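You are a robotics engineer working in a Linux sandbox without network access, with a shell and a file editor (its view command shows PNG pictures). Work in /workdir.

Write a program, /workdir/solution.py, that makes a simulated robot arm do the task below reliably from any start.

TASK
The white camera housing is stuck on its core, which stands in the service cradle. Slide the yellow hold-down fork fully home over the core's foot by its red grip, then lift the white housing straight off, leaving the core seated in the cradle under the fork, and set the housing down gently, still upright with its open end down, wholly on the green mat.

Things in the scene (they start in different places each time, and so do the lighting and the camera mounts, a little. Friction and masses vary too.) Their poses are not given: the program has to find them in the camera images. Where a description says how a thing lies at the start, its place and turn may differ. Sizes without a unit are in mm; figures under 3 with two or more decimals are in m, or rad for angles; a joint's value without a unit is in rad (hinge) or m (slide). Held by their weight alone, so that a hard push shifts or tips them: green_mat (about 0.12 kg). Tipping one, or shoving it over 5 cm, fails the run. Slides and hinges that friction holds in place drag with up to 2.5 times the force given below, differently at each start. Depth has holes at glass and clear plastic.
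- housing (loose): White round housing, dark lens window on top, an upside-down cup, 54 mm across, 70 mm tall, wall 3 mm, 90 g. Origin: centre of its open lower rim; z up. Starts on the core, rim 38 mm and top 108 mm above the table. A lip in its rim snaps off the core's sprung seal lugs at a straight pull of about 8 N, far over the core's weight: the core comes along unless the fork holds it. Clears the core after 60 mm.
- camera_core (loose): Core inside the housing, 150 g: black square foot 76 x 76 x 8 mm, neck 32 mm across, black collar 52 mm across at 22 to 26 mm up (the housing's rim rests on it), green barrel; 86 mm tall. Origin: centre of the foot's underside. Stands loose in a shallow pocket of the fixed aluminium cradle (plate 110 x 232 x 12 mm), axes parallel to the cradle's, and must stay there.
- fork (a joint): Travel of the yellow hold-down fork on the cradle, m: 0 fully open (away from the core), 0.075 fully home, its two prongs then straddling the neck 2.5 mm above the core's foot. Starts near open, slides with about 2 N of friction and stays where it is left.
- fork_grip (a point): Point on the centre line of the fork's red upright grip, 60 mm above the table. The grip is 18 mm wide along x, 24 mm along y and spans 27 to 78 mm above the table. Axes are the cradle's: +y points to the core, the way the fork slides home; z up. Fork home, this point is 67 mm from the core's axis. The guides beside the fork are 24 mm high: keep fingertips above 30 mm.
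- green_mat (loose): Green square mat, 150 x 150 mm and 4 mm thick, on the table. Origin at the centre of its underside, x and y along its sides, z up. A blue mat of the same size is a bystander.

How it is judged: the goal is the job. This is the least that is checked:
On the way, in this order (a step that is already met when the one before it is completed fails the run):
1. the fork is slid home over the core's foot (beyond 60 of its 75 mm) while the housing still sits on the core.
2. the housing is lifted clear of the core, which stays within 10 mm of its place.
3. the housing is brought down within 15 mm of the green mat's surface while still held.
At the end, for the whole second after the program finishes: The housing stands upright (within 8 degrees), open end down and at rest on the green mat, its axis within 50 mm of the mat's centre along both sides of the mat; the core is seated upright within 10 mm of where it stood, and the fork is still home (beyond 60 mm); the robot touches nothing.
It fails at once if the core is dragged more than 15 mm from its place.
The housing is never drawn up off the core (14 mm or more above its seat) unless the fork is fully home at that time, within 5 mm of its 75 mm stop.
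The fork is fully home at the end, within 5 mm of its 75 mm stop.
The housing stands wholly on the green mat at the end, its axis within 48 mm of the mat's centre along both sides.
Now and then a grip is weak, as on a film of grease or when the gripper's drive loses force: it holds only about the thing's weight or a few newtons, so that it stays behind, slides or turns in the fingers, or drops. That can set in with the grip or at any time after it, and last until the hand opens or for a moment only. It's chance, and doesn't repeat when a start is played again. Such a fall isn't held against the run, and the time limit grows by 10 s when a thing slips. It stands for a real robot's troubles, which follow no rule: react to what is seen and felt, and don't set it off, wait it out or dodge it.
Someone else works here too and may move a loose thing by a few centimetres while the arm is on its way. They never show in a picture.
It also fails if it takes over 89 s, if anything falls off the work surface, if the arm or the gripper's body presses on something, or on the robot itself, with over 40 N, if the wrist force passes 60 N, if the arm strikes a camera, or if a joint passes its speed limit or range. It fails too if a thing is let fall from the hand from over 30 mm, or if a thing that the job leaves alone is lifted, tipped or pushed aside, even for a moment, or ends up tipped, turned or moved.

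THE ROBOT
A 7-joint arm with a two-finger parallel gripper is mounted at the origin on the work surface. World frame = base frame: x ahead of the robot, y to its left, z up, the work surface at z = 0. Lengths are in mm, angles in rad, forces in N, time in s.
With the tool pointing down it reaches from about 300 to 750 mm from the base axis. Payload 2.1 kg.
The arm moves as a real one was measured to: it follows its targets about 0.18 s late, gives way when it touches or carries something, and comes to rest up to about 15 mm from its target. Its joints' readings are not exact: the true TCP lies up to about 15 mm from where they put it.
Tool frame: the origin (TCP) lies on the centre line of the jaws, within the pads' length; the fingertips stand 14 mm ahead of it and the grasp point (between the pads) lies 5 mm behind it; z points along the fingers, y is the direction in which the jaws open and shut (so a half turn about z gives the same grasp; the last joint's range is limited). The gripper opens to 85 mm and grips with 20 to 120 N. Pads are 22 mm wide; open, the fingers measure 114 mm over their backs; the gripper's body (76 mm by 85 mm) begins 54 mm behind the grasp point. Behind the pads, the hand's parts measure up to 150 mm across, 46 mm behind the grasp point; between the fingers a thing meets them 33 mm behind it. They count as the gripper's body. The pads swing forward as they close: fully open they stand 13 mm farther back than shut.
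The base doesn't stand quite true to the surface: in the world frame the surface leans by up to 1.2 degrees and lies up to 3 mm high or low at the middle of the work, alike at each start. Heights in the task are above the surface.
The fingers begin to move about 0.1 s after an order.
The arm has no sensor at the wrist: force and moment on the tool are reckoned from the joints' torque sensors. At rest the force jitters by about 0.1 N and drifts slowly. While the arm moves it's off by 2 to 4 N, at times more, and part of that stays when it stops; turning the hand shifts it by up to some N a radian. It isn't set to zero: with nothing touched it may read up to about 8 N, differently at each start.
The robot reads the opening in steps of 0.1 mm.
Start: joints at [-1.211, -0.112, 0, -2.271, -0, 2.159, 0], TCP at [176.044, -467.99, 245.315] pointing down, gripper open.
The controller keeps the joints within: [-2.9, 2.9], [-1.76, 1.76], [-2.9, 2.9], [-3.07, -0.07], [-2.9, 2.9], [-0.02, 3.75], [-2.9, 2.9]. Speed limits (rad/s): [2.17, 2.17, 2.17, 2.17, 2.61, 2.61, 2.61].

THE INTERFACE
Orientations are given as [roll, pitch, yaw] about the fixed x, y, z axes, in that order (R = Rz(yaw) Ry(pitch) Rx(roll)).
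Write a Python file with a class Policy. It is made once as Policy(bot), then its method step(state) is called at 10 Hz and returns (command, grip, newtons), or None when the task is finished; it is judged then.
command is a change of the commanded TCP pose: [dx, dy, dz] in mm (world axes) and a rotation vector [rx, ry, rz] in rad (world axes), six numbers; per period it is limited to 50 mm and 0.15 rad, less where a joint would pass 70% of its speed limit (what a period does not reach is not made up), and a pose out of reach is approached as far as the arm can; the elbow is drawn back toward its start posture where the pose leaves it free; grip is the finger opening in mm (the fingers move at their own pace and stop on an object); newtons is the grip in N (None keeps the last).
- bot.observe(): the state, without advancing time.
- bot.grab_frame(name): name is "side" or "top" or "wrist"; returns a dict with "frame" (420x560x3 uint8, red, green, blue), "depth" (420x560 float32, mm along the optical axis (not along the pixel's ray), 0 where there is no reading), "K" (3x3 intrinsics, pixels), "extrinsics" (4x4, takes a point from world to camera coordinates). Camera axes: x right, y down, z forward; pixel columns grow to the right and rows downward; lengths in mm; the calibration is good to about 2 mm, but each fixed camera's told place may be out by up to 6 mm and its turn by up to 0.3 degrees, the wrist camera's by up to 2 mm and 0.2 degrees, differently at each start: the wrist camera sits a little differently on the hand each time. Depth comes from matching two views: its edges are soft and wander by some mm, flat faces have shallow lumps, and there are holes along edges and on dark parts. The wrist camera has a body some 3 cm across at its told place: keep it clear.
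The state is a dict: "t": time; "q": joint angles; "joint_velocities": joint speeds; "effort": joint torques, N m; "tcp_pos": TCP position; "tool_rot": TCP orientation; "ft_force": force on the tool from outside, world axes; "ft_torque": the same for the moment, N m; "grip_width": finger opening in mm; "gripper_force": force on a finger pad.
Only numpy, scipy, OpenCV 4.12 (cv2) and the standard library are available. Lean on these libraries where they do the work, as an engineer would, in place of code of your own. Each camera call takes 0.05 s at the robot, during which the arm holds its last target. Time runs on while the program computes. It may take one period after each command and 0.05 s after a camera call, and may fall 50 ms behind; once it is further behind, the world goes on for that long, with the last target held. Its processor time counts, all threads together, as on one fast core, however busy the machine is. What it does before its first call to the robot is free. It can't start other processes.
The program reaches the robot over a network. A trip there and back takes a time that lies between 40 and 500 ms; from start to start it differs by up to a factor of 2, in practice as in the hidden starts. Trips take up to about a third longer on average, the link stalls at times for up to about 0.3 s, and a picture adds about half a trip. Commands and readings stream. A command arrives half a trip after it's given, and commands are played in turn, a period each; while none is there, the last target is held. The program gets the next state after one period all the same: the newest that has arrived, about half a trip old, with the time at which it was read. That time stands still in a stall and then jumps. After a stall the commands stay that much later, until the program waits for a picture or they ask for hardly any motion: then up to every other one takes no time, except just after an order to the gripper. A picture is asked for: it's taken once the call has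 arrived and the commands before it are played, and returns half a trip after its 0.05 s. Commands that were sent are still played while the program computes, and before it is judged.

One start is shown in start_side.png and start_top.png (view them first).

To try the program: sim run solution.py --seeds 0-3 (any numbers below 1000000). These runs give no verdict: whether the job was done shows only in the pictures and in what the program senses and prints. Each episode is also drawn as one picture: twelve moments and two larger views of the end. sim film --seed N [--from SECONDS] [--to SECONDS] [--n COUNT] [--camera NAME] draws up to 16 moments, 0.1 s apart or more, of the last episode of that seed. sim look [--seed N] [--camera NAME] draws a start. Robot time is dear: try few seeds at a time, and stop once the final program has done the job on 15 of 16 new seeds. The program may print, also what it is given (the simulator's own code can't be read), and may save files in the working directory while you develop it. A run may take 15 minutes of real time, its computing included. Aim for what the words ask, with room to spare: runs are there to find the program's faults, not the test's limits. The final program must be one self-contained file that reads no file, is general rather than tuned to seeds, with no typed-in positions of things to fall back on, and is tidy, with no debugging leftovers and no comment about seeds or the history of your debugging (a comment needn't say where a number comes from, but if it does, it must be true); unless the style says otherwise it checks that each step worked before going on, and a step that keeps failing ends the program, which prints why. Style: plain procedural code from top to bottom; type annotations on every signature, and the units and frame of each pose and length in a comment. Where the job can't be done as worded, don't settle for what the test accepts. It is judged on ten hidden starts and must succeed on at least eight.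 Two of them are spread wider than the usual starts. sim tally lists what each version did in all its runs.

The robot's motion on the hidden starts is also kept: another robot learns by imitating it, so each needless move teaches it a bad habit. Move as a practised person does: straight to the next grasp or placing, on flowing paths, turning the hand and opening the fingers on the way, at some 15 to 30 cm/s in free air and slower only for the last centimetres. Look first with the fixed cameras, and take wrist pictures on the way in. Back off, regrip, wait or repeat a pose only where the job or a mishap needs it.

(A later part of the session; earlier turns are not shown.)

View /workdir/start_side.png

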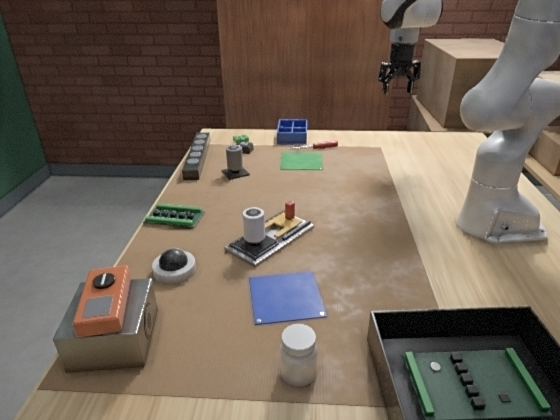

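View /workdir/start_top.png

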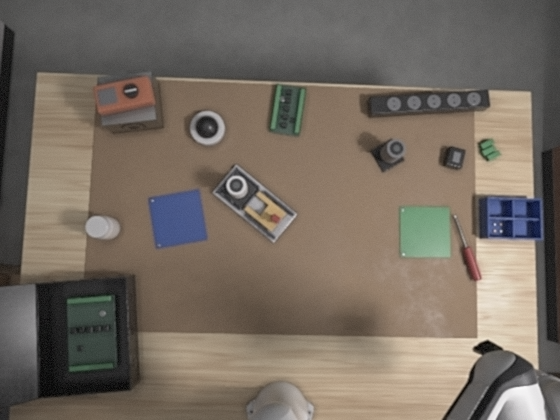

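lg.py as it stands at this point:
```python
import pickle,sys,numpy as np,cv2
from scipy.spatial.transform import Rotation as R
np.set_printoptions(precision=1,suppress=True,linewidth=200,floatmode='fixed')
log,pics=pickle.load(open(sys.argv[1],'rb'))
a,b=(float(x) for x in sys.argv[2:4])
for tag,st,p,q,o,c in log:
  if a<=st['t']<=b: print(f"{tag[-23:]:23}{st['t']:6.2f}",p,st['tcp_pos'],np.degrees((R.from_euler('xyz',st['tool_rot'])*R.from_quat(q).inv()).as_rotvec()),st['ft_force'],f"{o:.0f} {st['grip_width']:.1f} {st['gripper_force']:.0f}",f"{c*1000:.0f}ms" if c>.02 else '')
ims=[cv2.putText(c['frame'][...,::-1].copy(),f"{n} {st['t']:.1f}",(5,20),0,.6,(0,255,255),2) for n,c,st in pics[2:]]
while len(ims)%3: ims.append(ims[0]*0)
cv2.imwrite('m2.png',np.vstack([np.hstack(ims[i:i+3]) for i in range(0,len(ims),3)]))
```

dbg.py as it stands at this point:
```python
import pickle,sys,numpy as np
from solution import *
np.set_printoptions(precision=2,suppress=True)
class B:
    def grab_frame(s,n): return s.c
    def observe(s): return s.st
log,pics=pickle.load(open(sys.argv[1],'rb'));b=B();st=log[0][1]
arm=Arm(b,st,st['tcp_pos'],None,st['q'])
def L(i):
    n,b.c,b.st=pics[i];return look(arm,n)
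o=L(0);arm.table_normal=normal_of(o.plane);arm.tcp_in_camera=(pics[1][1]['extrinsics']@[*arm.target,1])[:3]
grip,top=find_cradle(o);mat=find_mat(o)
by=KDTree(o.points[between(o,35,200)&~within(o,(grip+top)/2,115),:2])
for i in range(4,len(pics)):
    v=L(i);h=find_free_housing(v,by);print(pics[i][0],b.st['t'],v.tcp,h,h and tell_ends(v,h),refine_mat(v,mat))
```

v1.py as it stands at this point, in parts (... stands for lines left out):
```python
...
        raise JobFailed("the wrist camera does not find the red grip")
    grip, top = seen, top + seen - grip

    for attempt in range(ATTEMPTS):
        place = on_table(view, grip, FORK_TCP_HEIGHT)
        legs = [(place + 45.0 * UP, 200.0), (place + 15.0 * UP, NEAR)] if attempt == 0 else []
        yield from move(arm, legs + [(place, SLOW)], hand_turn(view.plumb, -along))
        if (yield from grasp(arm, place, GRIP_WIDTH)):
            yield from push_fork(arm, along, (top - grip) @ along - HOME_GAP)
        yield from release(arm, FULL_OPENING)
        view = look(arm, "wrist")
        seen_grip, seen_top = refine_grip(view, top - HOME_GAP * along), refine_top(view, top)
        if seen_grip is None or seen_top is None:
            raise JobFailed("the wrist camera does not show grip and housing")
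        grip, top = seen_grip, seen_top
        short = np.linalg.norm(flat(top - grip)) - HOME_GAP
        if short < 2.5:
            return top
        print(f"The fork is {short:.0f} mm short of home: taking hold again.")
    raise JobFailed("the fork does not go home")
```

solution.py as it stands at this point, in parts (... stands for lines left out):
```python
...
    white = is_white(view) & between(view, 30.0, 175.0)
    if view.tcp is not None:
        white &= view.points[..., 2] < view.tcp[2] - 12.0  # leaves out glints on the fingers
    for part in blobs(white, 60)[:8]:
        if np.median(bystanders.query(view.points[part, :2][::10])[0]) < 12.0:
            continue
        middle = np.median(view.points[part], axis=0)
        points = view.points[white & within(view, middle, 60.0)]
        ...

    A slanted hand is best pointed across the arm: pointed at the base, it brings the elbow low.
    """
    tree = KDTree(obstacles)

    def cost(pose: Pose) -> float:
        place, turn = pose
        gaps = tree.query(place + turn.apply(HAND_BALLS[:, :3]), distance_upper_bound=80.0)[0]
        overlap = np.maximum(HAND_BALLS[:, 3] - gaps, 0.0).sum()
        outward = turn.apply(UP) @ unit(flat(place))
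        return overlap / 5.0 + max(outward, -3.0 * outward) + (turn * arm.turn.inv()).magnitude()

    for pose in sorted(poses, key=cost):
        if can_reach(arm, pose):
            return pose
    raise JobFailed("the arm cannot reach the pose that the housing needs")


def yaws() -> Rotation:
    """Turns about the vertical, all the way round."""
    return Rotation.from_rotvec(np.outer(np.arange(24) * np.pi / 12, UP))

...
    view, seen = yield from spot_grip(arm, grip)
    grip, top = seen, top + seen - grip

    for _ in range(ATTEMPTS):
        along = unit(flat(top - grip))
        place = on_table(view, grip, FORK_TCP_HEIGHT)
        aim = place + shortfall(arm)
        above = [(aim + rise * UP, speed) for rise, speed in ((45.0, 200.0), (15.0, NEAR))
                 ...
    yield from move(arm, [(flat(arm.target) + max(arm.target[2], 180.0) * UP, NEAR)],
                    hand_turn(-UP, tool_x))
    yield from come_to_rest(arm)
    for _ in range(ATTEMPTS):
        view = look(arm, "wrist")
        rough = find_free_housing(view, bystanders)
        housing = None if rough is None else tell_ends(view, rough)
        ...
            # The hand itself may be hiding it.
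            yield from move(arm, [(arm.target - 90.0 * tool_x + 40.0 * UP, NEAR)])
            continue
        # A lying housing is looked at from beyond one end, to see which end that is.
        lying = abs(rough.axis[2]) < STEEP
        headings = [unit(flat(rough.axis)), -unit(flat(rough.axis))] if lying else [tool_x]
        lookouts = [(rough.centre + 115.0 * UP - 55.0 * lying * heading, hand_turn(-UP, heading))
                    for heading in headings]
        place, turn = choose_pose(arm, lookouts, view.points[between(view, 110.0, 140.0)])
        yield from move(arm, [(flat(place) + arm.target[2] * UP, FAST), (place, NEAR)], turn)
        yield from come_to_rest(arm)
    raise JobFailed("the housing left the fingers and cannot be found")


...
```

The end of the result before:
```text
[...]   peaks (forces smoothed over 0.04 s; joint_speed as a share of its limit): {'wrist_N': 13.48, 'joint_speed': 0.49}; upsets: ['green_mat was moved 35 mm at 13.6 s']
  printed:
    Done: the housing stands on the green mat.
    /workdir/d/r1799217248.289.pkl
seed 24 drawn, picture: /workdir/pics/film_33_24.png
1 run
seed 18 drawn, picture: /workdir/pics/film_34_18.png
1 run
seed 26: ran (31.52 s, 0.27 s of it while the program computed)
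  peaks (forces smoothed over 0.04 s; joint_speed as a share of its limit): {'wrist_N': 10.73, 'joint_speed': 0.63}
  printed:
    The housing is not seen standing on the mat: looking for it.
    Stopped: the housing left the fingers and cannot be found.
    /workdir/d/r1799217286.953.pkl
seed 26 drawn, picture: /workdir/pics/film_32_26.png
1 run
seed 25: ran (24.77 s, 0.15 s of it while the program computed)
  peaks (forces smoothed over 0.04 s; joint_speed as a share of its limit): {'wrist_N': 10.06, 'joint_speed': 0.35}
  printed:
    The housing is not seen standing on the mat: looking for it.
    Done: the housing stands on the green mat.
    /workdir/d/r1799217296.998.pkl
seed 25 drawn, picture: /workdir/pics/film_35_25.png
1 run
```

```bash
cd /workdir; python3 ev.py d/r1799217248.* d/r1799217296.998.pkl; python3 lg.py d/r1799217248.248.pkl 0 0; cp m2.png a.png;  python3 lg.py d/r1799217248.289.pkl 5.5 9.5 | awk 'NR%2'; cp m2.png b.png; python3 dbg.py d/r1799217286.953.pkl; python3 lg.py d/r1799217286.953.pkl 0 0
```

View /workdir/m2.png

View /workdir/a.png

View /workdir/pics/film_35_25.png

```text
248.248.pkl gap 66.3 endgap(top cam) 65.7 core 11.1 off [ 3.5  0.5 34.2] vz 27 fz 2.5 q7max 1.84 grasp err [ 0.1  0.4 -2.3] [ 3.7 -0.3  1.7]
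248.289.pkl gap 66.9 endgap(top cam) 63.4 core 8.5 off [-5.1 -4.7 34.0] vz 20 fz 6.7 q7max 2.15 grasp err [-0.3 -2.3 -1.6] [ 7.1 -0.7 -2.0]
296.998.pkl gap 66.2 endgap(top cam) 65.1 core 5.3 off [ 0.4 -2.9 33.7] vz 23 fz 3.7 q7max 2.42 grasp err [-0.8 -7.6 -1.4] [2.3 2.9 2.7] [-0.5 -0.1 -2.9]
slide_f/move             0.00 [ 178.5 -466.6  245.7] [ 176.2 -468.3  246.2] [-0.0 -0.0  0.2] [ 0.7 -0.7  1.4] 60 85.3 0 122ms
slide_f/grasp/hold       5.53 [ 532.1 -140.4   64.8] [ 524.4 -137.7   66.9] [-0.0  0.6  0.6] [ 0.0 -1.9  0.6] 0 45.6 0 
slide_f/push_fo/move     5.72 [ 533.8 -138.7   64.9] [ 522.9 -137.6   67.0] [-0.1  0.9  0.4] [ -0.9  -1.5 -11.9] 0 21.1 48 
slide_f/push_fo/move     5.93 [ 545.2 -126.3   65.4] [ 522.8 -137.7   66.7] [-0.1  0.9 -0.0] [-6.4  0.7  6.2] 0 21.1 46 
slide_f/push_fo/move     6.10 [ 558.5 -112.0   66.0] [ 522.8 -137.7   66.7] [-0.1  0.9 -0.2] [-6.4  0.7  6.5] 0 21.0 46 
slide_f/push_fo/move     6.30 [571.8 -97.6  66.6] [ 523.4 -137.1   66.9] [-0.2  0.9 -0.2] [-3.9 -2.8  2.2] 0 21.0 46 
slide_f/push_fo/move     6.50 [581.4 -87.2  67.0] [ 529.6 -131.4   67.1] [-0.5  0.7 -0.0] [-2.9 -4.8  0.2] 0 21.0 48 
slide_f/push_fo          6.71 [583.7 -85.3  67.0] [ 544.1 -118.2   67.0] [-0.5  0.4  0.4] [-3.3 -4.6  1.5] 0 23.0 2 
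slide_f/push_fo          6.92 [586.0 -83.3  67.0] [ 560.4 -103.5   67.4] [-0.6  0.1  0.8] [-1.4 -5.8 -0.8] 0 23.0 5 
slide_f/push_fo          7.10 [588.2 -81.4  67.0] [569.2 -95.7  67.6] [-0.7  0.1  0.8] [-1.0 -5.2  1.6] 0 23.0 5 
slide_f/push_fo          7.30 [590.5 -79.4  67.0] [572.5 -92.8  67.8] [-0.6  0.2  0.3] [-3.7 -4.3  2.4] 0 21.3 48 
slide_f/push_fo          7.53 [592.8 -77.4  67.0] [574.3 -91.1  67.9] [-0.6  0.3 -0.1] [-2.9 -4.9 -0.7] 0 21.2 47 
slide_f/push_fo          7.72 [595.1 -75.5  67.0] [576.4 -89.2  68.0] [-0.6  0.3 -0.1] [-3.8 -6.7  2.7] 0 21.2 47 
slide_f/release          7.91 [576.5 -89.2  68.0] [576.5 -89.2  68.0] [-0.7  0.5 -0.2] [-4.8 -6.2  1.9] 85 21.1 47 
slide_f/release/hold     8.12 [576.5 -89.2  68.0] [576.5 -89.2  68.0] [-0.8  0.7 -0.2] [-6.9 -6.4  2.3] 85 21.1 47 
move                     8.84 [583.1 -83.4  74.3] [576.5 -89.3  67.8] [-0.5  0.7 -0.8] [ 0.3 -1.8  0.6] 85 85.0 0 
move                     9.04 [600.0 -68.4  87.7] [576.5 -89.3  67.8] [-0.5  0.7 -0.8] [ 0.4 -2.0  0.5] 85 85.0 0 
move                     9.25 [613.6 -56.4  92.2] [576.9 -87.4  67.8] [-0.5  0.7 -0.7] [-0.4 -1.7  1.0] 85 85.0 0 
move                     9.46 [626.5 -45.0  92.7] [587.5 -77.0  75.5] [-0.4 -0.1  0.1] [-0.3 -1.8  0.3] 85 85.0 0 
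wrist 15.2 [551.93 265.39 176.95] Housing(centre=array([434.5 , 451.15,  41.1 ]), axis=array([ 0.92, -0.38, -0.01])) Housing(centre=array([434.5 , 451.15,  41.1 ]), axis=array([ 0.92, -0.38, -0.01])) [562.56 269.79  17.13]
wrist 18.9083 [381.82 469.84 155.62] None None None
side 19.4333 None None None [558.79 272.19  12.59]
top 19.9333 None None None [550.84 273.03   9.63]
wrist 21.475 [411.15 538.24 194.74] None None None
side 21.8833 None None None [558.58 270.21  12.72]
top 22.4417 None None None [550.84 273.03   9.63]
wrist 23.9583 [445.65 615.62 233.48] None None [560.78 271.99  17.18]
side 24.4583 None Housing(centre=array([430.6 , 454.47,  34.62]), axis=array([ 0.95, -0.32,  0.01])) None [558.79 272.19  12.69]
wrist 27.5083 [383.38 475.84 150.47] None None None
side 27.9583 None None None [558.58 270.21  12.85]
top 28.45 None None None [550.84 273.03   9.3 ]
top 30.0917 None None None [550.84 273.03   9.41]
slide_f/move             0.00 [ 178.3 -466.4  245.6] [ 176.2 -468.3  246.2] [-0.0  0.0  0.4] [ 1.2 -1.5 -0.5] 60 85.3 0 179ms
```

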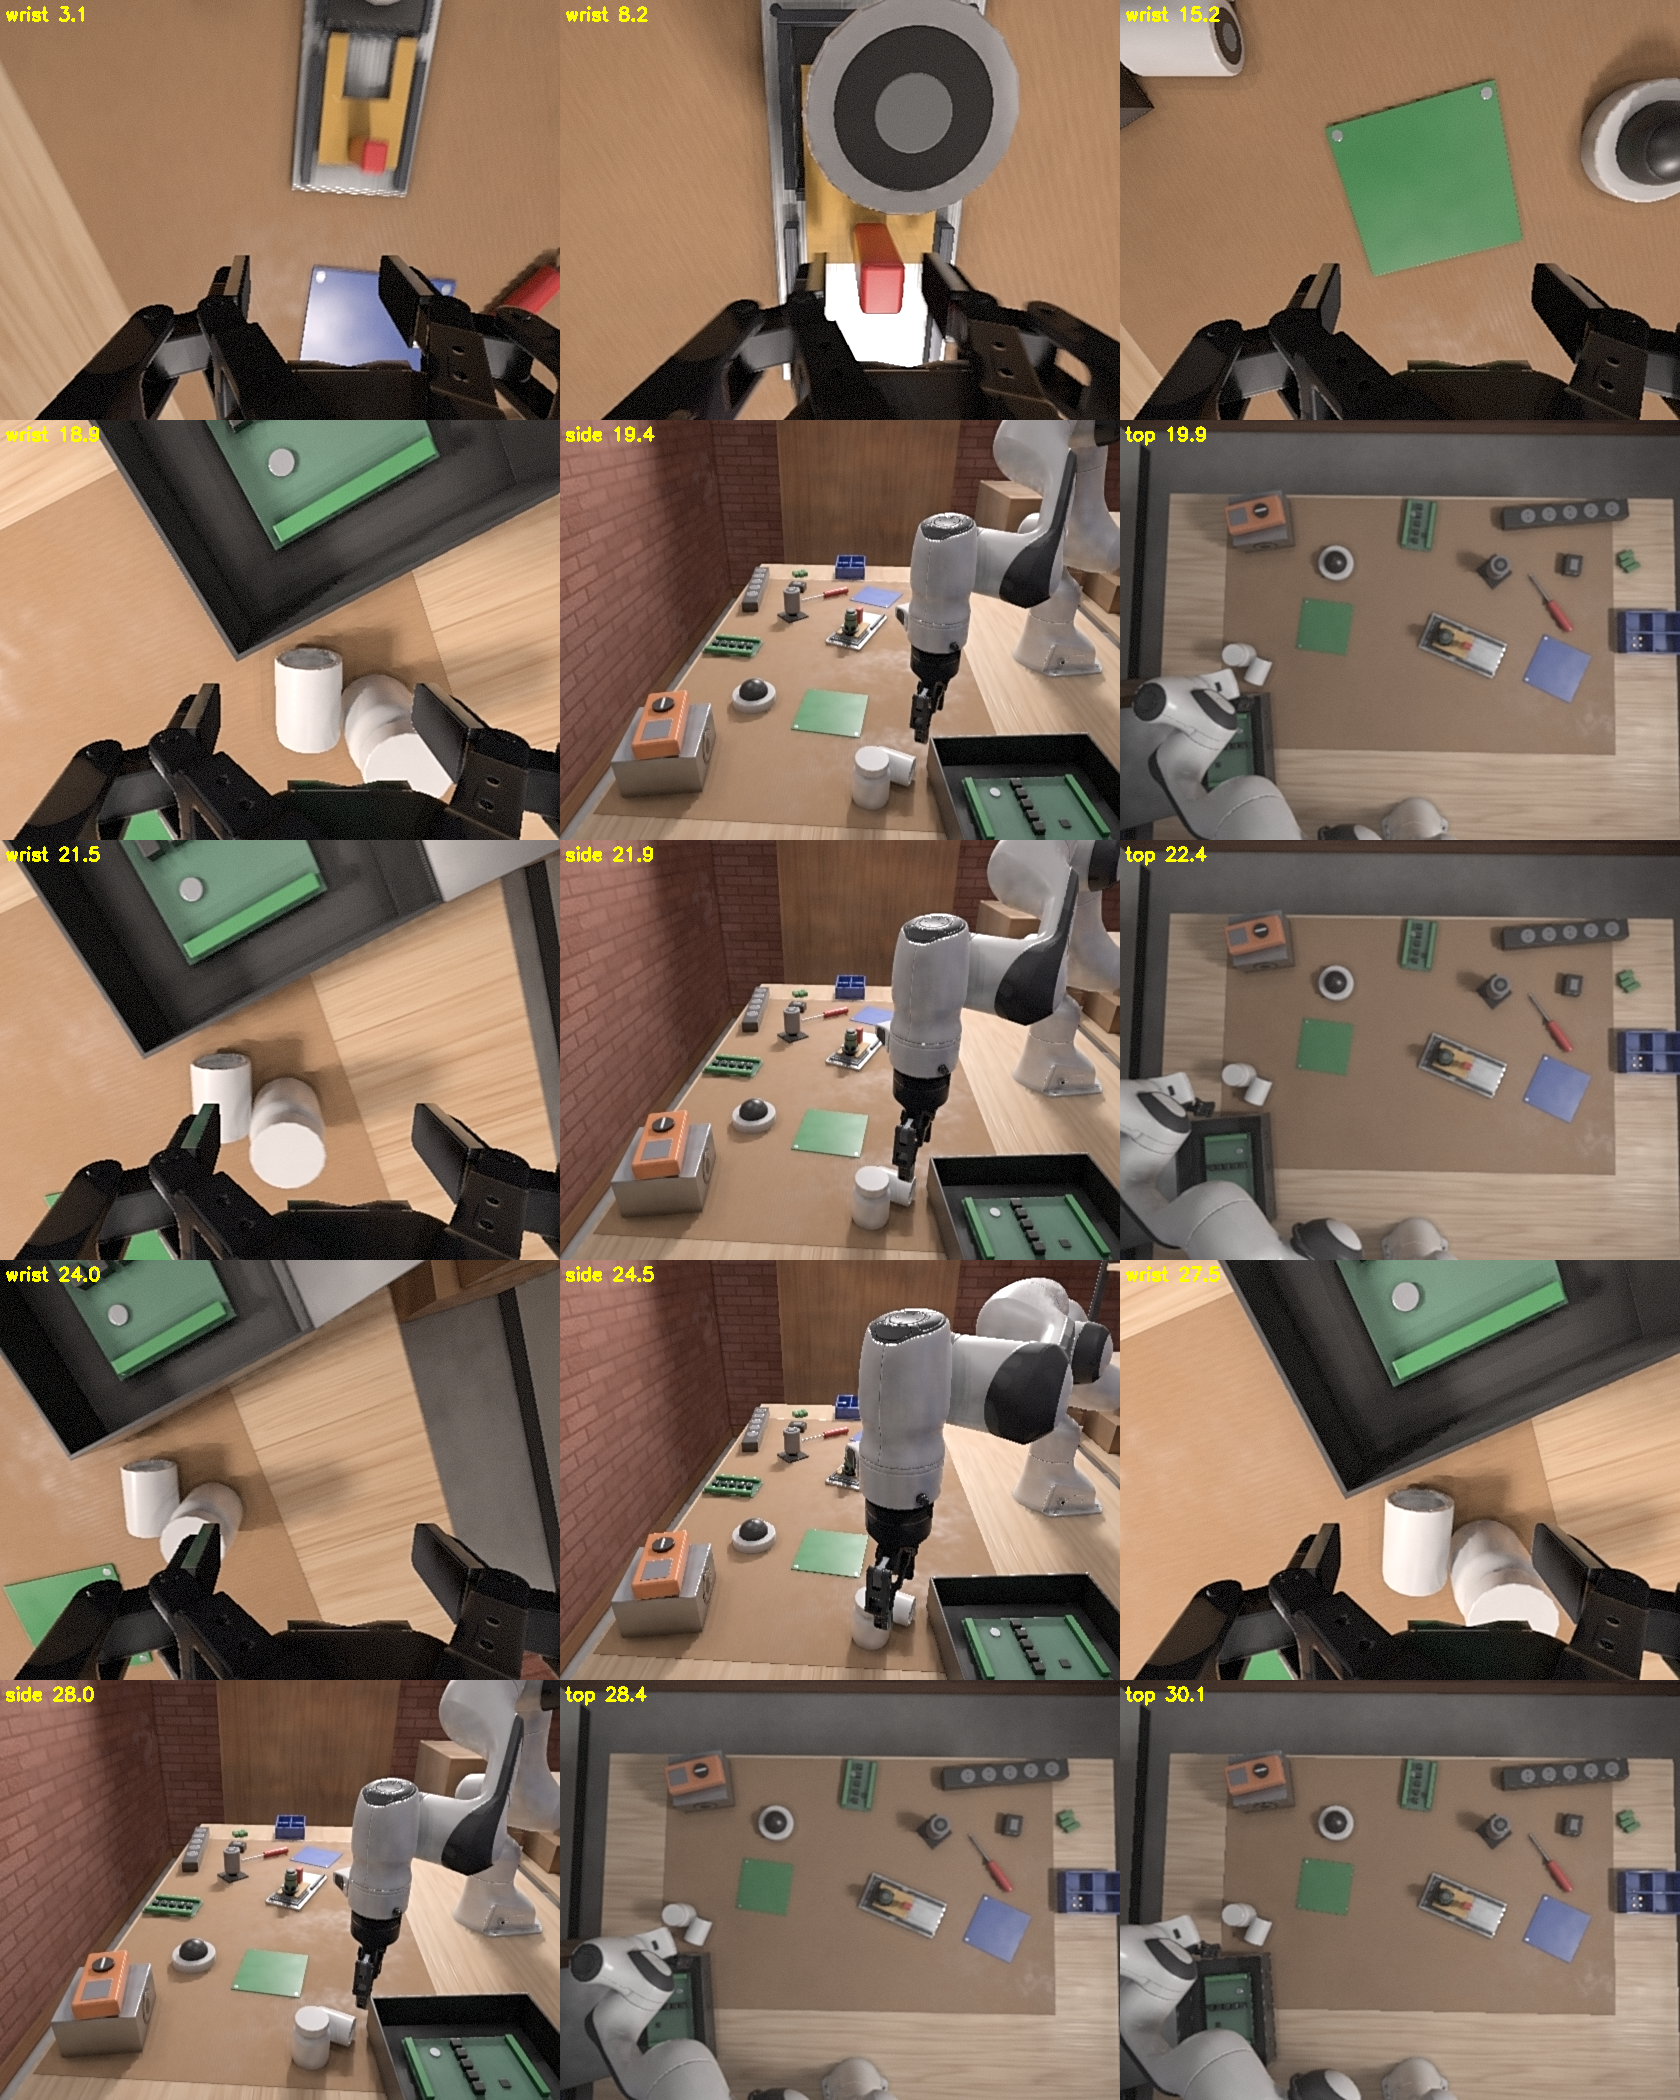

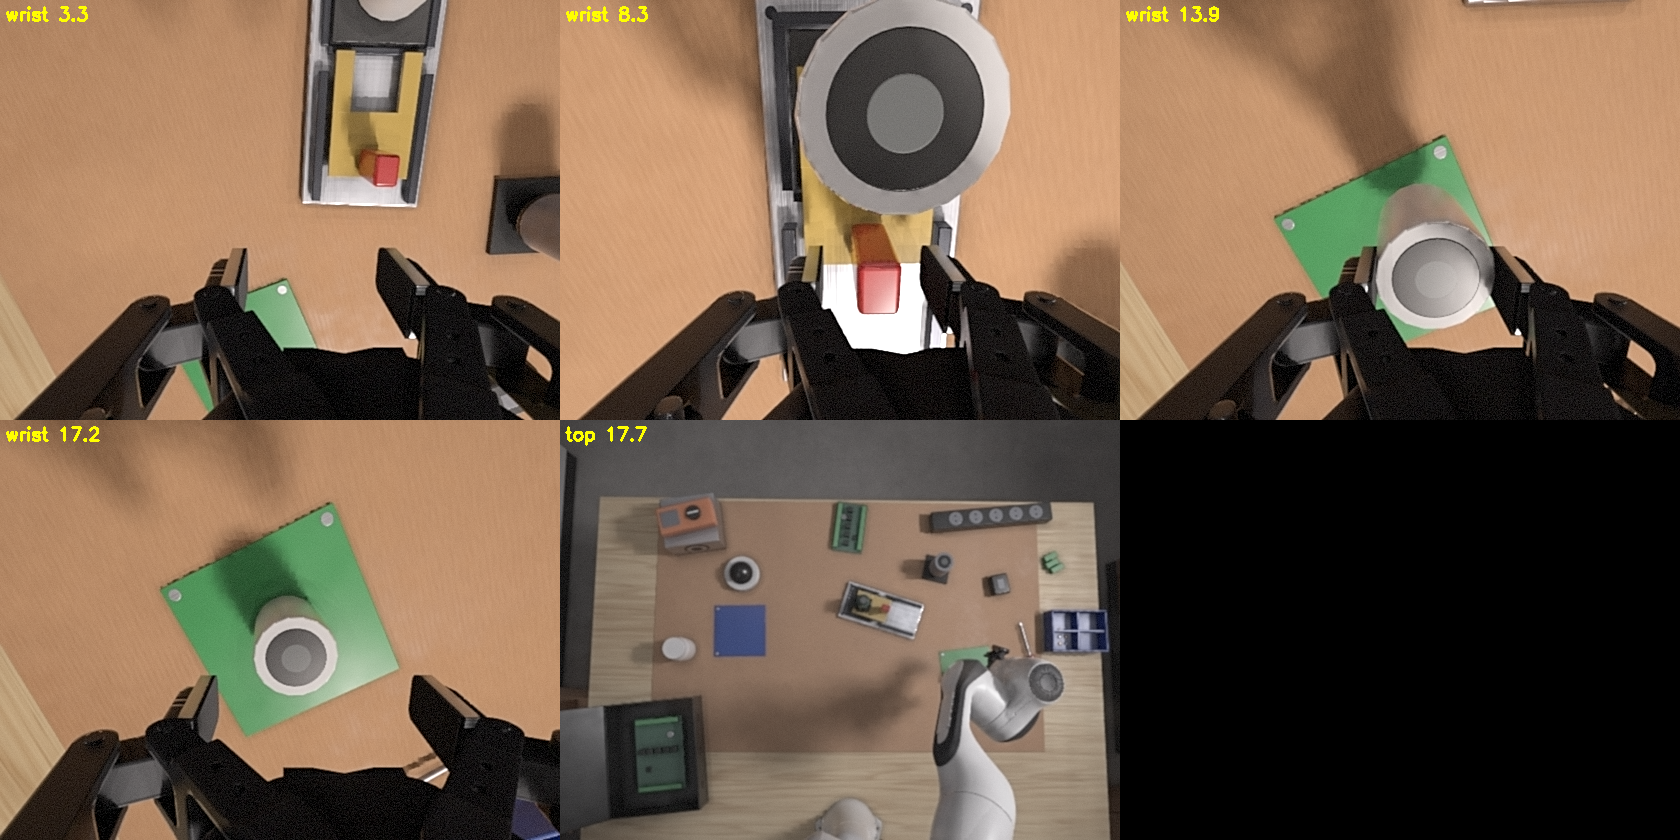

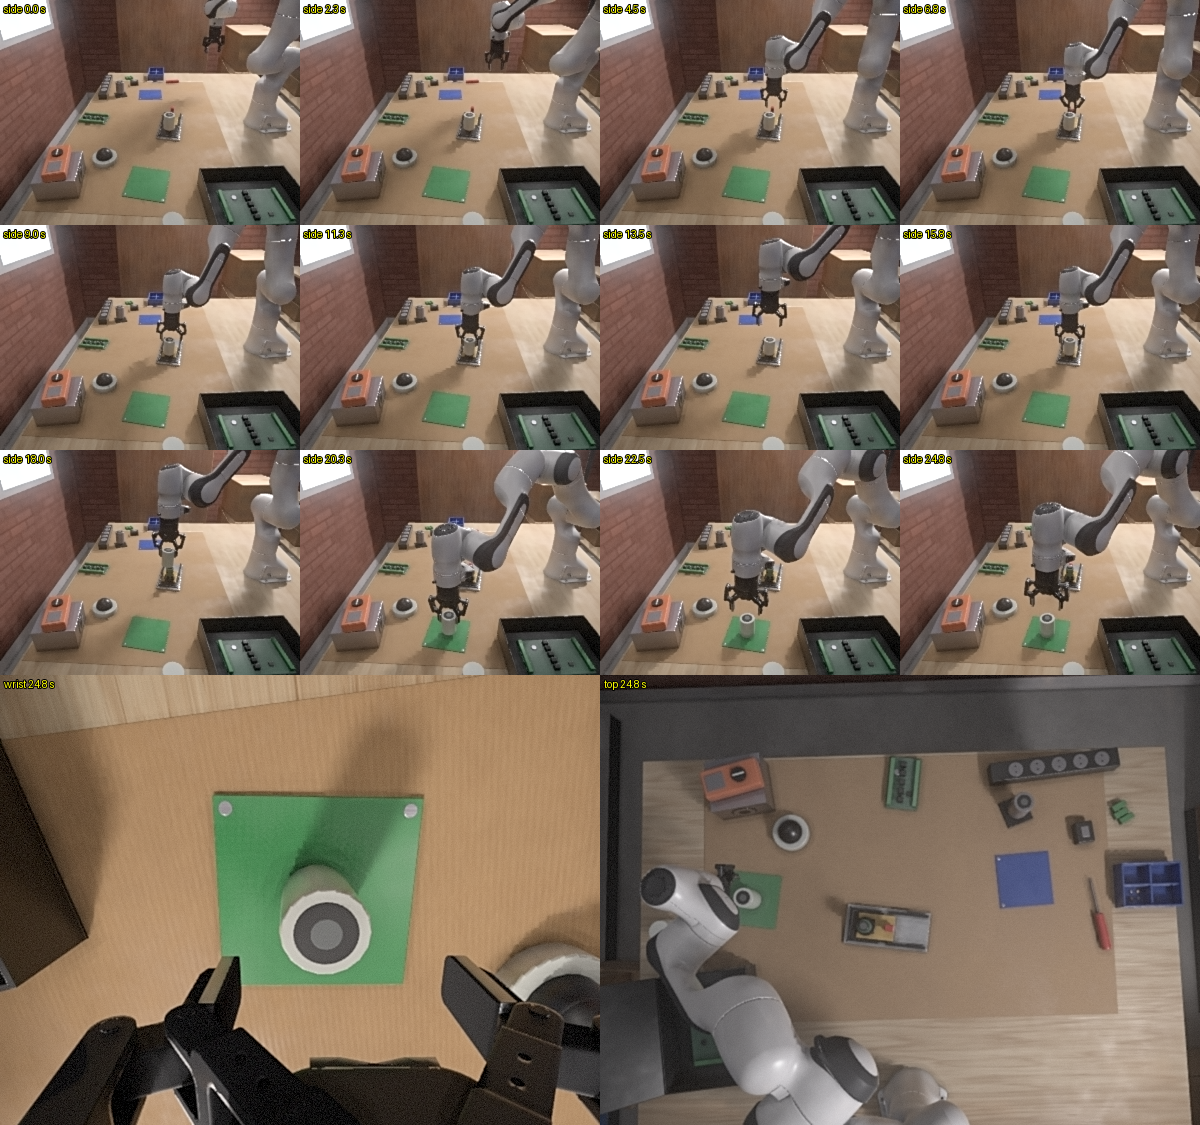

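```bash
cd /workdir; python3 - <<'E'
s=open('solution.py').read()
def rep(a,b):
    global s
    assert s.count(a)==1,a
    s=s.replace(a,b)
def span(a,b,new):
    global s
    i=s.index(a);j=s.index(b,i);s=s[:i]+new+s[j:]
rep('''    for part in blobs(white, 60)[:8]:
        if np.median(bystanders.query(view.points[part, :2][::10])[0]) < 12.0:
''','''    apart = np.zeros(white.shape)  # mm from the nearest bystander
    apart[white] = bystanders.query(view.points[white, :2], distance_upper_bound=40.0)[0]
    white &= apart > 5.0
    for part in blobs(white, 60)[:8]:
        if np.median(apart[part]) < 16.0:
''')
span("    tree = KDTree(obstacles)","def yaws",'''    tree = KDTree(obstacles)
    ranked = []
    for place, turn in poses:
        gaps = tree.query(place + turn.apply(HAND_BALLS[:, :3]), distance_upper_bound=80.0)[0]
        overlaps = np.maximum(HAND_BALLS[:, 3] - gaps, 0.0)
        outward = turn.apply(UP) @ unit(flat(place))
        cost = (overlaps.sum() / 5.0 + max(outward, -3.0 * outward)
                + (turn * arm.turn.inv()).magnitude())
        if (overlaps < 0.8 * HAND_BALLS[:, 3]).all():
            ranked.append((cost, (place, turn)))
    for _, pose in sorted(ranked, key=lambda entry: entry[0]):
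        if can_reach(arm, pose):
            return pose
    raise JobFailed("the pose that the housing needs is out of reach or blocked by another thing")


''')
span("    for _ in range(ATTEMPTS):\n        view = look(arm, \"wrist\")\n        rough","        # A lying housing is looked",'''    for attempt in range(ATTEMPTS):
        view = look(arm, "wrist")
        rough = find_free_housing(view, bystanders)
        housing = None if rough is None else tell_ends(view, rough)
        if housing is not None and np.linalg.norm(flat(housing.centre - view.tcp)) < 130.0:
            return view, housing
        for camera in ("side", "top"):
            rough = rough or find_free_housing(look(arm, camera), bystanders)
        if rough is None and attempt > 0:
            break
        if rough is None:
            # The hand itself may be hiding it: this brings what is behind the hand into view.
            yield from move(arm, [(arm.target + 110.0 * tool_x + 60.0 * UP, NEAR)])
            continue
''')
rep('''        place, turn = choose_pose(arm, lookouts, view.points[between(view, 110.0, 140.0)])
        yield from move(arm, [(flat(place) + arm.target[2] * UP, FAST), (place, NEAR)], turn)
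''','''        place, turn = choose_pose(arm, lookouts, view.points[between(view, 110.0, 140.0)])
        yield from move(arm, [(flat(place) + arm.target[2] * UP, FAST), (place, NEAR)], turn)
        tool_x = turn.apply([1.0, 0.0, 0.0])
''')
open('solution.py','w').write(s)
E
python3 dbg.py d/r1799217286.953.pkl | cut -c1-200; python3 dbg.py d/r1799217010.416.pkl | cut -c1-200; awk 'length>100' solution.py; python3 -m pyflakes solution.py; sed -n '470,$p' solution.py
```

```text
wrist 15.2 [551.93 265.39 176.95] Housing(centre=array([434.5 , 451.15,  41.1 ]), axis=array([ 0.92, -0.38, -0.01])) Housing(centre=array([434.5 , 451.15,  41.1 ]), axis=array([ 0.92, -0.38, -0.01])) 
wrist 18.9083 [381.82 469.84 155.62] Housing(centre=array([435.36, 452.57,  40.39]), axis=array([ 0.92, -0.39, -0.  ])) Housing(centre=array([435.36, 452.57,  40.39]), axis=array([ 0.92, -0.39, -0.  ]
side 19.4333 None Housing(centre=array([430.34, 452.71,  36.45]), axis=array([-0.93,  0.37, -0.05])) None [558.79 272.19  12.59]
top 19.9333 None Housing(centre=array([420.28, 458.17,  30.76]), axis=array([-0.92,  0.4 , -0.04])) None [550.84 273.03   9.63]
wrist 21.475 [411.15 538.24 194.74] Housing(centre=array([436.1 , 452.32,  41.01]), axis=array([-0.92,  0.4 , -0.01])) Housing(centre=array([436.1 , 452.32,  41.01]), axis=array([ 0.92, -0.4 ,  0.01])
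side 21.8833 None Housing(centre=array([429.9 , 451.86,  37.66]), axis=array([ 0.95, -0.32, -0.01])) None [558.58 270.21  12.72]
top 22.4417 None Housing(centre=array([420.09, 457.91,  31.51]), axis=array([-0.93,  0.37, -0.04])) None [550.84 273.03   9.63]
wrist 23.9583 [445.65 615.62 233.48] Housing(centre=array([435.41, 452.75,  40.68]), axis=array([ 0.92, -0.38, -0.  ])) Housing(centre=array([435.41, 452.75,  40.68]), axis=array([ 0.92, -0.38, -0.  ]
side 24.4583 None Housing(centre=array([430.63, 454.51,  34.56]), axis=array([ 0.95, -0.32,  0.01])) None [558.79 272.19  12.69]
wrist 27.5083 [383.38 475.84 150.47] Housing(centre=array([435.4 , 452.77,  40.72]), axis=array([ 0.93, -0.38,  0.  ])) Housing(centre=array([435.4 , 452.77,  40.72]), axis=array([ 0.93, -0.38,  0.  ]
side 27.9583 None Housing(centre=array([430.12, 453.17,  35.91]), axis=array([ 0.95, -0.32,  0.06])) None [558.58 270.21  12.85]
top 28.45 None Housing(centre=array([421.85, 458.06,  31.68]), axis=array([-0.92,  0.4 ,  0.01])) None [550.84 273.03   9.3 ]
top 30.0917 None Housing(centre=array([421.34, 456.81,  32.33]), axis=array([ 0.92, -0.39,  0.08])) None [550.84 273.03   9.41]
wrist 13.9333 [610.83 281.86 176.44] Housing(centre=array([467.13, 254.12,  47.9 ]), axis=array([ 0.02, -0.03,  1.  ])) Housing(centre=array([467.13, 254.12,  47.9 ]), axis=array([-0.02,  0.03, -1.  ]
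wrist 15.975 [472.07 252.77 160.56] Housing(centre=array([464.6 , 258.84,  47.27]), axis=array([ 0.  , -0.01,  1.  ])) Housing(centre=array([464.6 , 258.84,  47.27]), axis=array([-0.  ,  0.01, -1.  ])
wrist 23.2417 [600.21 280.47  91.18] Housing(centre=array([604.05, 290.52,  64.2 ]), axis=array([ 0.97,  0.23, -0.04])) None [618.44 303.53  15.12]
wrist 26.2167 [642.03 241.34  80.95] Housing(centre=array([622.5 , 307.24,  38.4 ]), axis=array([-0.25,  0.97,  0.02])) Housing(centre=array([622.5 , 307.24,  38.4 ]), axis=array([-0.25,  0.97,  0.02]
wrist 28.6417 [647.07 237.86 178.17] Housing(centre=array([625.72, 310.54,  45.01]), axis=array([-0.26,  0.97,  0.02])) None [620.85 307.3   20.49]
wrist 30.6583 [603.98 361.24 160.21] Housing(centre=array([625.42, 311.87,  44.77]), axis=array([-0.26,  0.97,  0.02])) Housing(centre=array([625.42, 311.87,  44.77]), axis=array([-0.26,  0.97,  0.02]
wrist 37.975 [617.47 297.45 107.57] Housing(centre=array([616.33, 299.09,  58.94]), axis=array([-0.  ,  0.05,  1.  ])) None None
wrist 41.0417 [626.17 255.33  96.48] Housing(centre=array([606.71, 307.72,  47.21]), axis=array([-0.  , -0.01,  1.  ])) Housing(centre=array([606.71, 307.72,  47.21]), axis=array([-0.  , -0.01,  1.  ]
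top 41.4917 None Housing(centre=array([608.65, 312.94,  38.55]), axis=array([0.04, 0.1 , 0.99])) Housing(centre=array([608.65, 312.94,  38.55]), axis=array([0.04, 0.1 , 0.99])) [616.66 305.73   9.88]
    poses = []
    for jaws, (degrees, side) in product(jaw_lines, ways):
        slant = np.radians(degrees)
        jaws = unit(jaws - (jaws @ end) * end)
        tool_z = Rotation.from_rotvec(slant * jaws).apply(-end)
        behind = GRASP_DEPTH * np.cos(slant) + HOUSING_RADIUS * np.sin(slant)
        poses.append((waist - max(0.0, behind - PALM_ROOM) * tool_z,
                      hand_turn(tool_z, np.cross(side * jaws, tool_z))))
    return poses


# ---------------------------------------------------------------- moving

def send(arm: Arm, target: np.ndarray, turn: Rotation) -> Steps:
    """Command a TCP pose (mm, arm frame) for one period."""
    change = np.r_[target - arm.target, (turn * arm.turn.inv()).as_rotvec()]
    arm.target, arm.turn = target, turn
    yield change, arm.opening, GRIP_FORCE


def hold(arm: Arm, periods: int) -> Steps:
    for _ in range(periods):
        yield from send(arm, arm.target, arm.turn)


def move(arm: Arm, legs: list[tuple[np.ndarray, float]], turn: Rotation | None = None,
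         turn_legs: tuple[int, int] | None = None, end_speed: float = 0.0,
         stop: Callable[[], bool] | None = None) -> Steps:
    """Flow along legs of (end point in mm, arm frame; speed in mm/s), rounding the corners.

    The hand turns to `turn` over the range `turn_legs` of the legs, by default over all.
    Returns False if `stop` cut the move short.
    """
    corners = np.array([arm.target] + [point for point, _ in legs])
    reach = np.r_[0.0, np.cumsum(np.linalg.norm(np.diff(corners, axis=0), axis=1) + 1e-3)]
    along = np.linspace(0.0, reach[-1], max(3, round(reach[-1] / 2.0)))  # about every 2 mm
    path = np.column_stack([np.interp(along, reach, axis) for axis in corners.T])
    margin = max(1, int(min(ROUNDING, reach[-1] - reach[-2]) / 2.0) - 1)  # the end stays straight
    path = np.pad(path, ((margin, margin), (0, 0)), "reflect", reflect_type="odd")
    path = uniform_filter1d(path, 2 * margin + 1, axis=0)[margin:-margin]

    turn = arm.turn if turn is None else turn
    turning = Slerp([0.0, 1.0], Rotation.concatenate([arm.turn, turn]))
    turn_time = (turn * arm.turn.inv()).magnitude() / TURN_RATE + 1e-6
    turn_span = reach[list(turn_legs or (0, len(legs)))]

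    limit = np.array([speed for _, speed in legs], float)[np.searchsorted(reach[1:-1], along)]
    during = (along >= turn_span[0]) & (along <= turn_span[1])
    limit[during] = np.minimum(limit[during], np.ptp(turn_span) / turn_time)
    limit[0], limit[-1] = 0.0, min(end_speed, limit[-1])
    speed = np.sqrt((limit ** 2 + 2 * ACCELERATION * np.abs(along[:, None] - along)).min(axis=1))
    times = np.r_[0.0, np.cumsum(2 * np.diff(along) / (speed[1:] + speed[:-1]))]

    for time in np.linspace(0.0, times[-1], int(np.ceil(times[-1] / PERIOD)) + 1)[1:]:
        if stop is not None and stop():
            return False
        point = np.array([np.interp(time, times, axis) for axis in path.T])
        share = np.interp(time, np.interp(turn_span, along, times), [0.0, 1.0])
        yield from send(arm, point, turning(np.sin(share * np.pi / 2) ** 2))
    return True


def shortfall(arm: Arm) -> np.ndarray:
    """How far to aim past a place (mm, arm frame), judged by how short the arm now rests."""
    return np.clip(0.75 * flat(arm.target - arm.state["tcp_pos"]), -9.0, 9.0)


def come_to_rest(arm: Arm) -> Steps:
    """Hold until the readings show the TCP slow and near its target, for 1.5 s at most."""
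    for _ in range(15):
        before = arm.state
        yield from hold(arm, 1)
        moved = np.linalg.norm(arm.state["tcp_pos"] - before["tcp_pos"])
        if (moved < 35.0 * (arm.state["t"] - before["t"])
                and np.linalg.norm(arm.state["tcp_pos"] - arm.target) < 18.0):
            return


def holds(arm: Arm, width: float) -> bool:
    """Whether the fingers are stopped by something about `width` mm across."""
    return abs(arm.state["grip_width"] - width) < 7.0


def grasp(arm: Arm, place: np.ndarray, width: float) -> Steps:
    """Finish arriving at `place` (mm, arm frame) and close; True if `width` mm is held.

    The arm rests a little off its target; that is made up while the fingers close.
    """
    yield from come_to_rest(arm)
    error = place - arm.state["tcp_pos"]
    if np.linalg.norm(error) > 20.0:
        return False
    yield from send(arm, arm.target + error / 2, arm.turn)
    arm.opening = 0.0
    yield from send(arm, arm.target + error / 2, arm.turn)
    for _ in range(20):
        before = arm.state
        yield from hold(arm, 1)
        squeezing = arm.state["gripper_force"] > GRIP_FORCE / 2
        stopped = (abs(arm.state["grip_width"] - before["grip_width"])
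                   < 10.0 * (arm.state["t"] - before["t"]))
        if (squeezing or stopped) and arm.state["grip_width"] < width + 6.0:
            break
    return holds(arm, width)


def release(arm: Arm) -> Steps:
    """Open the hand where it stands, taking the push off first so that it does not spring."""
    rest = arm.state["tcp_pos"]
    yield from send(arm, (arm.target + rest) / 2, arm.turn)
    arm.opening = FULL_OPENING
    yield from send(arm, rest, arm.turn)
    yield from hold(arm, 2)


# ---------------------------------------------------------------- the fork

def spot_grip(arm: Arm, guess: np.ndarray) -> Steps:
    """A wrist view and the red grip's top in it (mm, arm frame), from above `guess` if need be."""
    view = look(arm, "wrist")
    grip = refine_grip(view, guess)
    if grip is None:
        yield from move(arm, [(guess + 60.0 * UP, NEAR)])
        view = look(arm, "wrist")
        grip = refine_grip(view, guess)
    if grip is None:
        raise JobFailed("the wrist camera does not find the red grip")
    return view, grip


def push_fork(arm: Arm, along: np.ndarray, travel: float) -> Steps:
    """Push the held grip `travel` mm along the unit vector `along` (arm frame), onto its stop."""
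    start = arm.state["tcp_pos"]

    def slipped() -> bool:
        return not holds(arm, GRIP_WIDTH)

    # The arm is soft: its target has to lead by enough to beat the fork's friction.
    yield from move(arm, [(start + (travel + 10.0) * along, 110.0)], end_speed=30.0, stop=slipped)
    for _ in range(16):
        before = arm.state
        if slipped():
            break
        yield from send(arm, arm.target + 1.5 * along, arm.turn)
        left = travel - (arm.state["tcp_pos"] - start) @ along
        advance = (arm.state["tcp_pos"] - before["tcp_pos"]) @ along
        if left < -6.0 or (left < 5.0 and advance < 4.0 * (arm.state["t"] - before["t"])):
            break


def slide_fork_home(arm: Arm, grip: np.ndarray, top: np.ndarray) -> Steps:
    """Slide the fork home, given the tops of the red grip and the housing (mm, world frame).

    Returns the centre of the housing's top (mm, arm frame), with the hand open at the grip.
    """
    arm.opening = FORK_OPENING
    lookout = grip + 100.0 * UP + 35.0 * unit(flat(arm.target - grip))
    # Tool x points away from the core, which puts the wrist camera on the core's side.
    square = hand_turn(-UP, grip - top)
    skew = least_skew(arm, (top, square))
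    yield from move(arm, [(lookout, FAST)], skew * square, end_speed=100.0)
    view, seen = yield from spot_grip(arm, grip)
    grip, top = seen, top + seen - grip

    for _ in range(ATTEMPTS):
        along = unit(flat(top - grip))
        place = on_table(view, grip, FORK_TCP_HEIGHT)
        aim = place + shortfall(arm)
        above = [(aim + rise * UP, speed) for rise, speed in ((45.0, 200.0), (15.0, NEAR))
                 if arm.target[2] > aim[2] + rise + 10.0]
        yield from move(arm, above + [(aim, SLOW)], hand_turn(view.plumb, skew.apply(-along)))
        if (yield from grasp(arm, place, GRIP_WIDTH)):
            yield from push_fork(arm, along, (top - grip) @ along - HOME_GAP)
        yield from release(arm)

        view, grip = yield from spot_grip(arm, grip)
        seen = refine_top(view, top)
        top = top if seen is None else seen
        short = np.linalg.norm(flat(top - grip)) - HOME_GAP
        if seen is not None and short < 2.5:
            return top
        print(f"The fork is not seen home ({short:.0f} mm to go): taking hold of it again.")
    raise JobFailed("the fork does not go home")


# ---------------------------------------------------------------- the housing

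def carry(arm: Arm, housing: Housing, mat: np.ndarray, obstacles: np.ndarray) -> Steps:
    """Lift the held housing (arm frame) straight up and bring it over the mat, upright.

    One that is upside down is brought lying, to be taken again by its other end.
    `mat` and `obstacles` are in mm, world frame. Returns how the housing should then hang,
    its centre counted from the TCP, or None if it left the fingers.
    """
    start, force = arm.state["tcp_pos"], arm.state["ft_force"]
    axis = arm.table_normal if housing.axis[2] > -STEEP else -unit(flat(arm.turn.apply(UP)))
    resting = mat + half_height(axis) * UP  # the housing's centre
    poses = [(resting - change.apply(housing.centre - start), change * arm.turn)
             for change in yaws() * swing(housing.axis, axis)]
    landing, turn = choose_pose(arm, poses, obstacles)
    hover = landing + 55.0 * UP

    route = KDTree(np.linspace(housing.centre[:2], mat[:2], 20))
    below = obstacles[route.query(obstacles[:, :2], distance_upper_bound=60.0)[0] < 60.0]
    underside = housing.centre[2] - half_height(housing.axis)
    rise = max(below[:, 2].max(initial=underside) - underside + CARRY_ROOM, hover[2] - start[2])
    apex = start + rise * arm.table_normal
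    crest = flat(hover) + apex[2] * UP
    crest += (apex - crest) * min(0.5, 60.0 / np.linalg.norm(apex - crest))

    def caught() -> bool:
        return np.linalg.norm(arm.state["ft_force"] - force) > 30.0

    def trouble() -> bool:
        return caught() or not holds(arm, 2 * HOUSING_RADIUS)

    legs = [(start + 25.0 * arm.table_normal, SLOW), (apex, NEAR), (crest, FAST), (hover, 200.0)]
    change = turn * arm.turn.inv()
    if (yield from move(arm, legs, turn, turn_legs=(2, 4), end_speed=SLOW, stop=trouble)):
        return Housing(resting - landing, change.apply(housing.axis))
    if caught():
        yield from move(arm, [(arm.state["tcp_pos"], FAST)])
        raise JobFailed("the housing is caught on something")
    return None


def set_down(arm: Arm, held: Housing, mat: np.ndarray) -> Steps:
    """Lower the housing (its centre counted from the TCP) onto the mat (mm, world frame).

    A last look shows where the mat is now and how the housing really sits in the fingers.
    Returns whether it was still held when it came to rest.
    """
    view = look(arm, "wrist")
    expected = Housing(view.tcp + held.centre, held.axis)
    housing = find_held_housing(view, expected) or expected
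    seen = refine_mat(view, mat)
    mat = on_table(view, mat, MAT_THICKNESS) if seen is None else seen
    axis = arm.table_normal if held.axis[2] > STEEP else unit(flat(housing.axis))
    level = swing(housing.axis, axis)
    place = mat + half_height(axis) * UP - level.apply(housing.centre - view.tcp)
    aim = place + shortfall(arm)
    force = arm.state["ft_force"]

    def ended() -> bool:
        pressing = arm.state["ft_force"][2] - force[2] > 7.0
        return pressing or not holds(arm, 2 * HOUSING_RADIUS)

    yield from move(arm, [(aim + 16.0 * UP, NEAR), (aim - 4.0 * UP, 35.0)], level * arm.turn,
                    turn_legs=(0, 1), stop=ended)
    for _ in range(40):
        before = arm.state
        if ended():
            break
        yield from send(arm, arm.target - 0.4 * UP, arm.turn)
        sunk = before["tcp_pos"][2] - arm.state["tcp_pos"][2]
        if arm.state["tcp_pos"][2] < place[2] + 3.0 and sunk < 2.0 * (arm.state["t"] - before["t"]):
            break
    return holds(arm, 2 * HOUSING_RADIUS)


def let_go_and_withdraw(arm: Arm) -> Steps:
    """Open the hand and draw it straight back off the housing."""
    yield from release(arm)
    yield from hold(arm, 1)
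    yield from move(arm, [(arm.target - 75.0 * arm.turn.apply(UP), NEAR)])


def stands_on_mat(view: View, mat: np.ndarray, bystanders: KDTree) -> bool:
    """Whether a wrist view shows the housing upright, well inside the mat (mm, world frame)."""
    housing = find_free_housing(view, bystanders)
    if housing is None:
        return False
    oriented = tell_ends(view, housing)
    upright = abs(housing.axis[2]) if oriented is None else oriented.axis[2]
    seen = refine_mat(view, mat)
    offset = housing.centre - (mat if seen is None else seen)
    return upright > 0.99 and np.linalg.norm(flat(offset)) < 40.0


def search_housing(arm: Arm, bystanders: KDTree) -> Steps:
    """Find the housing after a mishap: returns a wrist view, and the housing (arm frame) in it."""
    arm.opening = FULL_OPENING
    tool_x = unit(flat(arm.turn.apply([1.0, 0.0, 0.0])))
    yield from move(arm, [(flat(arm.target) + max(arm.target[2], 180.0) * UP, NEAR)],
                    hand_turn(-UP, tool_x))
    yield from come_to_rest(arm)
    for attempt in range(ATTEMPTS):
        view = look(arm, "wrist")
        rough = find_free_housing(view, bystanders)
        housing = None if rough is None else tell_ends(view, rough)
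        if housing is not None and np.linalg.norm(flat(housing.centre - view.tcp)) < 130.0:
            return view, housing
        for camera in ("side", "top"):
            rough = rough or find_free_housing(look(arm, camera), bystanders)
        if rough is None and attempt > 0:
            break
        if rough is None:
            # The hand itself may be hiding it: this brings what is behind the hand into view.
            yield from move(arm, [(arm.target + 110.0 * tool_x + 60.0 * UP, NEAR)])
            continue
        # A lying housing is looked at from beyond one end, to see which end that is.
        lying = abs(rough.axis[2]) < STEEP
        headings = [unit(flat(rough.axis)), -unit(flat(rough.axis))] if lying else [tool_x]
        lookouts = [(rough.centre + 115.0 * UP - 55.0 * lying * heading, hand_turn(-UP, heading))
                    for heading in headings]
        place, turn = choose_pose(arm, lookouts, view.points[between(view, 110.0, 140.0)])
        yield from move(arm, [(flat(place) + arm.target[2] * UP, FAST), (place, NEAR)], turn)
        tool_x = turn.apply([1.0, 0.0, 0.0])
        yield from come_to_rest(arm)
    raise JobFailed("the housing left the fingers and cannot be found")


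def approach_again(arm: Arm, view: View, housing: Housing) -> Steps:
    """Bring the open hand round the housing found in `view`; returns the grasp's place (mm)."""
    others = between(view, 10.0, 125.0)
    others[others] = distance_to(housing, view.points[others]) > 14.0
    place, turn = choose_pose(arm, grasps_on(arm, housing), solid_things(view, others))
    tool_z = turn.apply(UP)
    run_in = max(70.0, (place[2] - on_table(view, place, 125.0)[2]) / tool_z[2])  # above the core
    legs = [(place - run_in * tool_z, NEAR), (place - 30.0 * tool_z, NEAR), (place, SLOW)]
    yield from move(arm, legs, turn, turn_legs=(0, 1))
    return place


# ---------------------------------------------------------------- the job

def do_job(arm: Arm) -> Steps:
    overview = look(arm, "top")
    arm.table_normal = normal_of(overview.plane)
    arm.tcp_in_camera = (arm.bot.grab_frame("wrist")["extrinsics"] @ [*arm.target, 1.0])[:3]
    grip, top = find_cradle(overview)
    mat = find_mat(overview)
    obstacles = solid_things(overview, between(overview, 15.0, 200.0))
    others = between(overview, 35.0, 200.0) & ~within(overview, (grip + top) / 2, 115.0)
    bystanders = KDTree(overview.points[others, :2])

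    top = yield from slide_fork_home(arm, grip, top)

    # The open fingers go straight from the red grip to either side of the housing.
    housing = Housing(top - HOUSING_LENGTH / 2 * arm.table_normal, arm.table_normal)
    place = top - GRASP_DEPTH * UP
    yield from move(arm, [(place - 35.0 * unit(flat(place - arm.target)), NEAR), (place, 100.0)])

    for _ in range(ATTEMPTS):
        placed = False
        if (yield from grasp(arm, place, 2 * HOUSING_RADIUS)):
            held = yield from carry(arm, housing, mat, obstacles)
            placed = held is not None and (yield from set_down(arm, held, mat))
            if placed:
                yield from let_go_and_withdraw(arm)
        else:
            yield from let_go_and_withdraw(arm)
        if placed and stands_on_mat(look(arm, "wrist"), mat, bystanders):
            return
        print("The housing is not seen standing on the mat: looking for it.")
        view, housing = yield from search_housing(arm, bystanders)
        if placed and stands_on_mat(view, mat, bystanders):
            return
        place = yield from approach_again(arm, view, housing)
    raise JobFailed("the housing could not be brought to stand on the mat")


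class Policy:
    """Plays the job, one command per period."""

    def __init__(self, bot: Any) -> None:
        cv2.setNumThreads(1)
        state = bot.observe()
        self.arm = Arm(bot, state, np.array(state["tcp_pos"]),
                       Rotation.from_euler("xyz", state["tool_rot"]), np.array(state["q"]))
        self.job = do_job(self.arm)

    def step(self, state: dict) -> Command | None:
        self.arm.state = state
        try:
            return next(self.job)
        except StopIteration:
            print("Done: the housing stands on the green mat.")
        except JobFailed as reason:
            print(f"Stopped: {reason}.")
        return None
```

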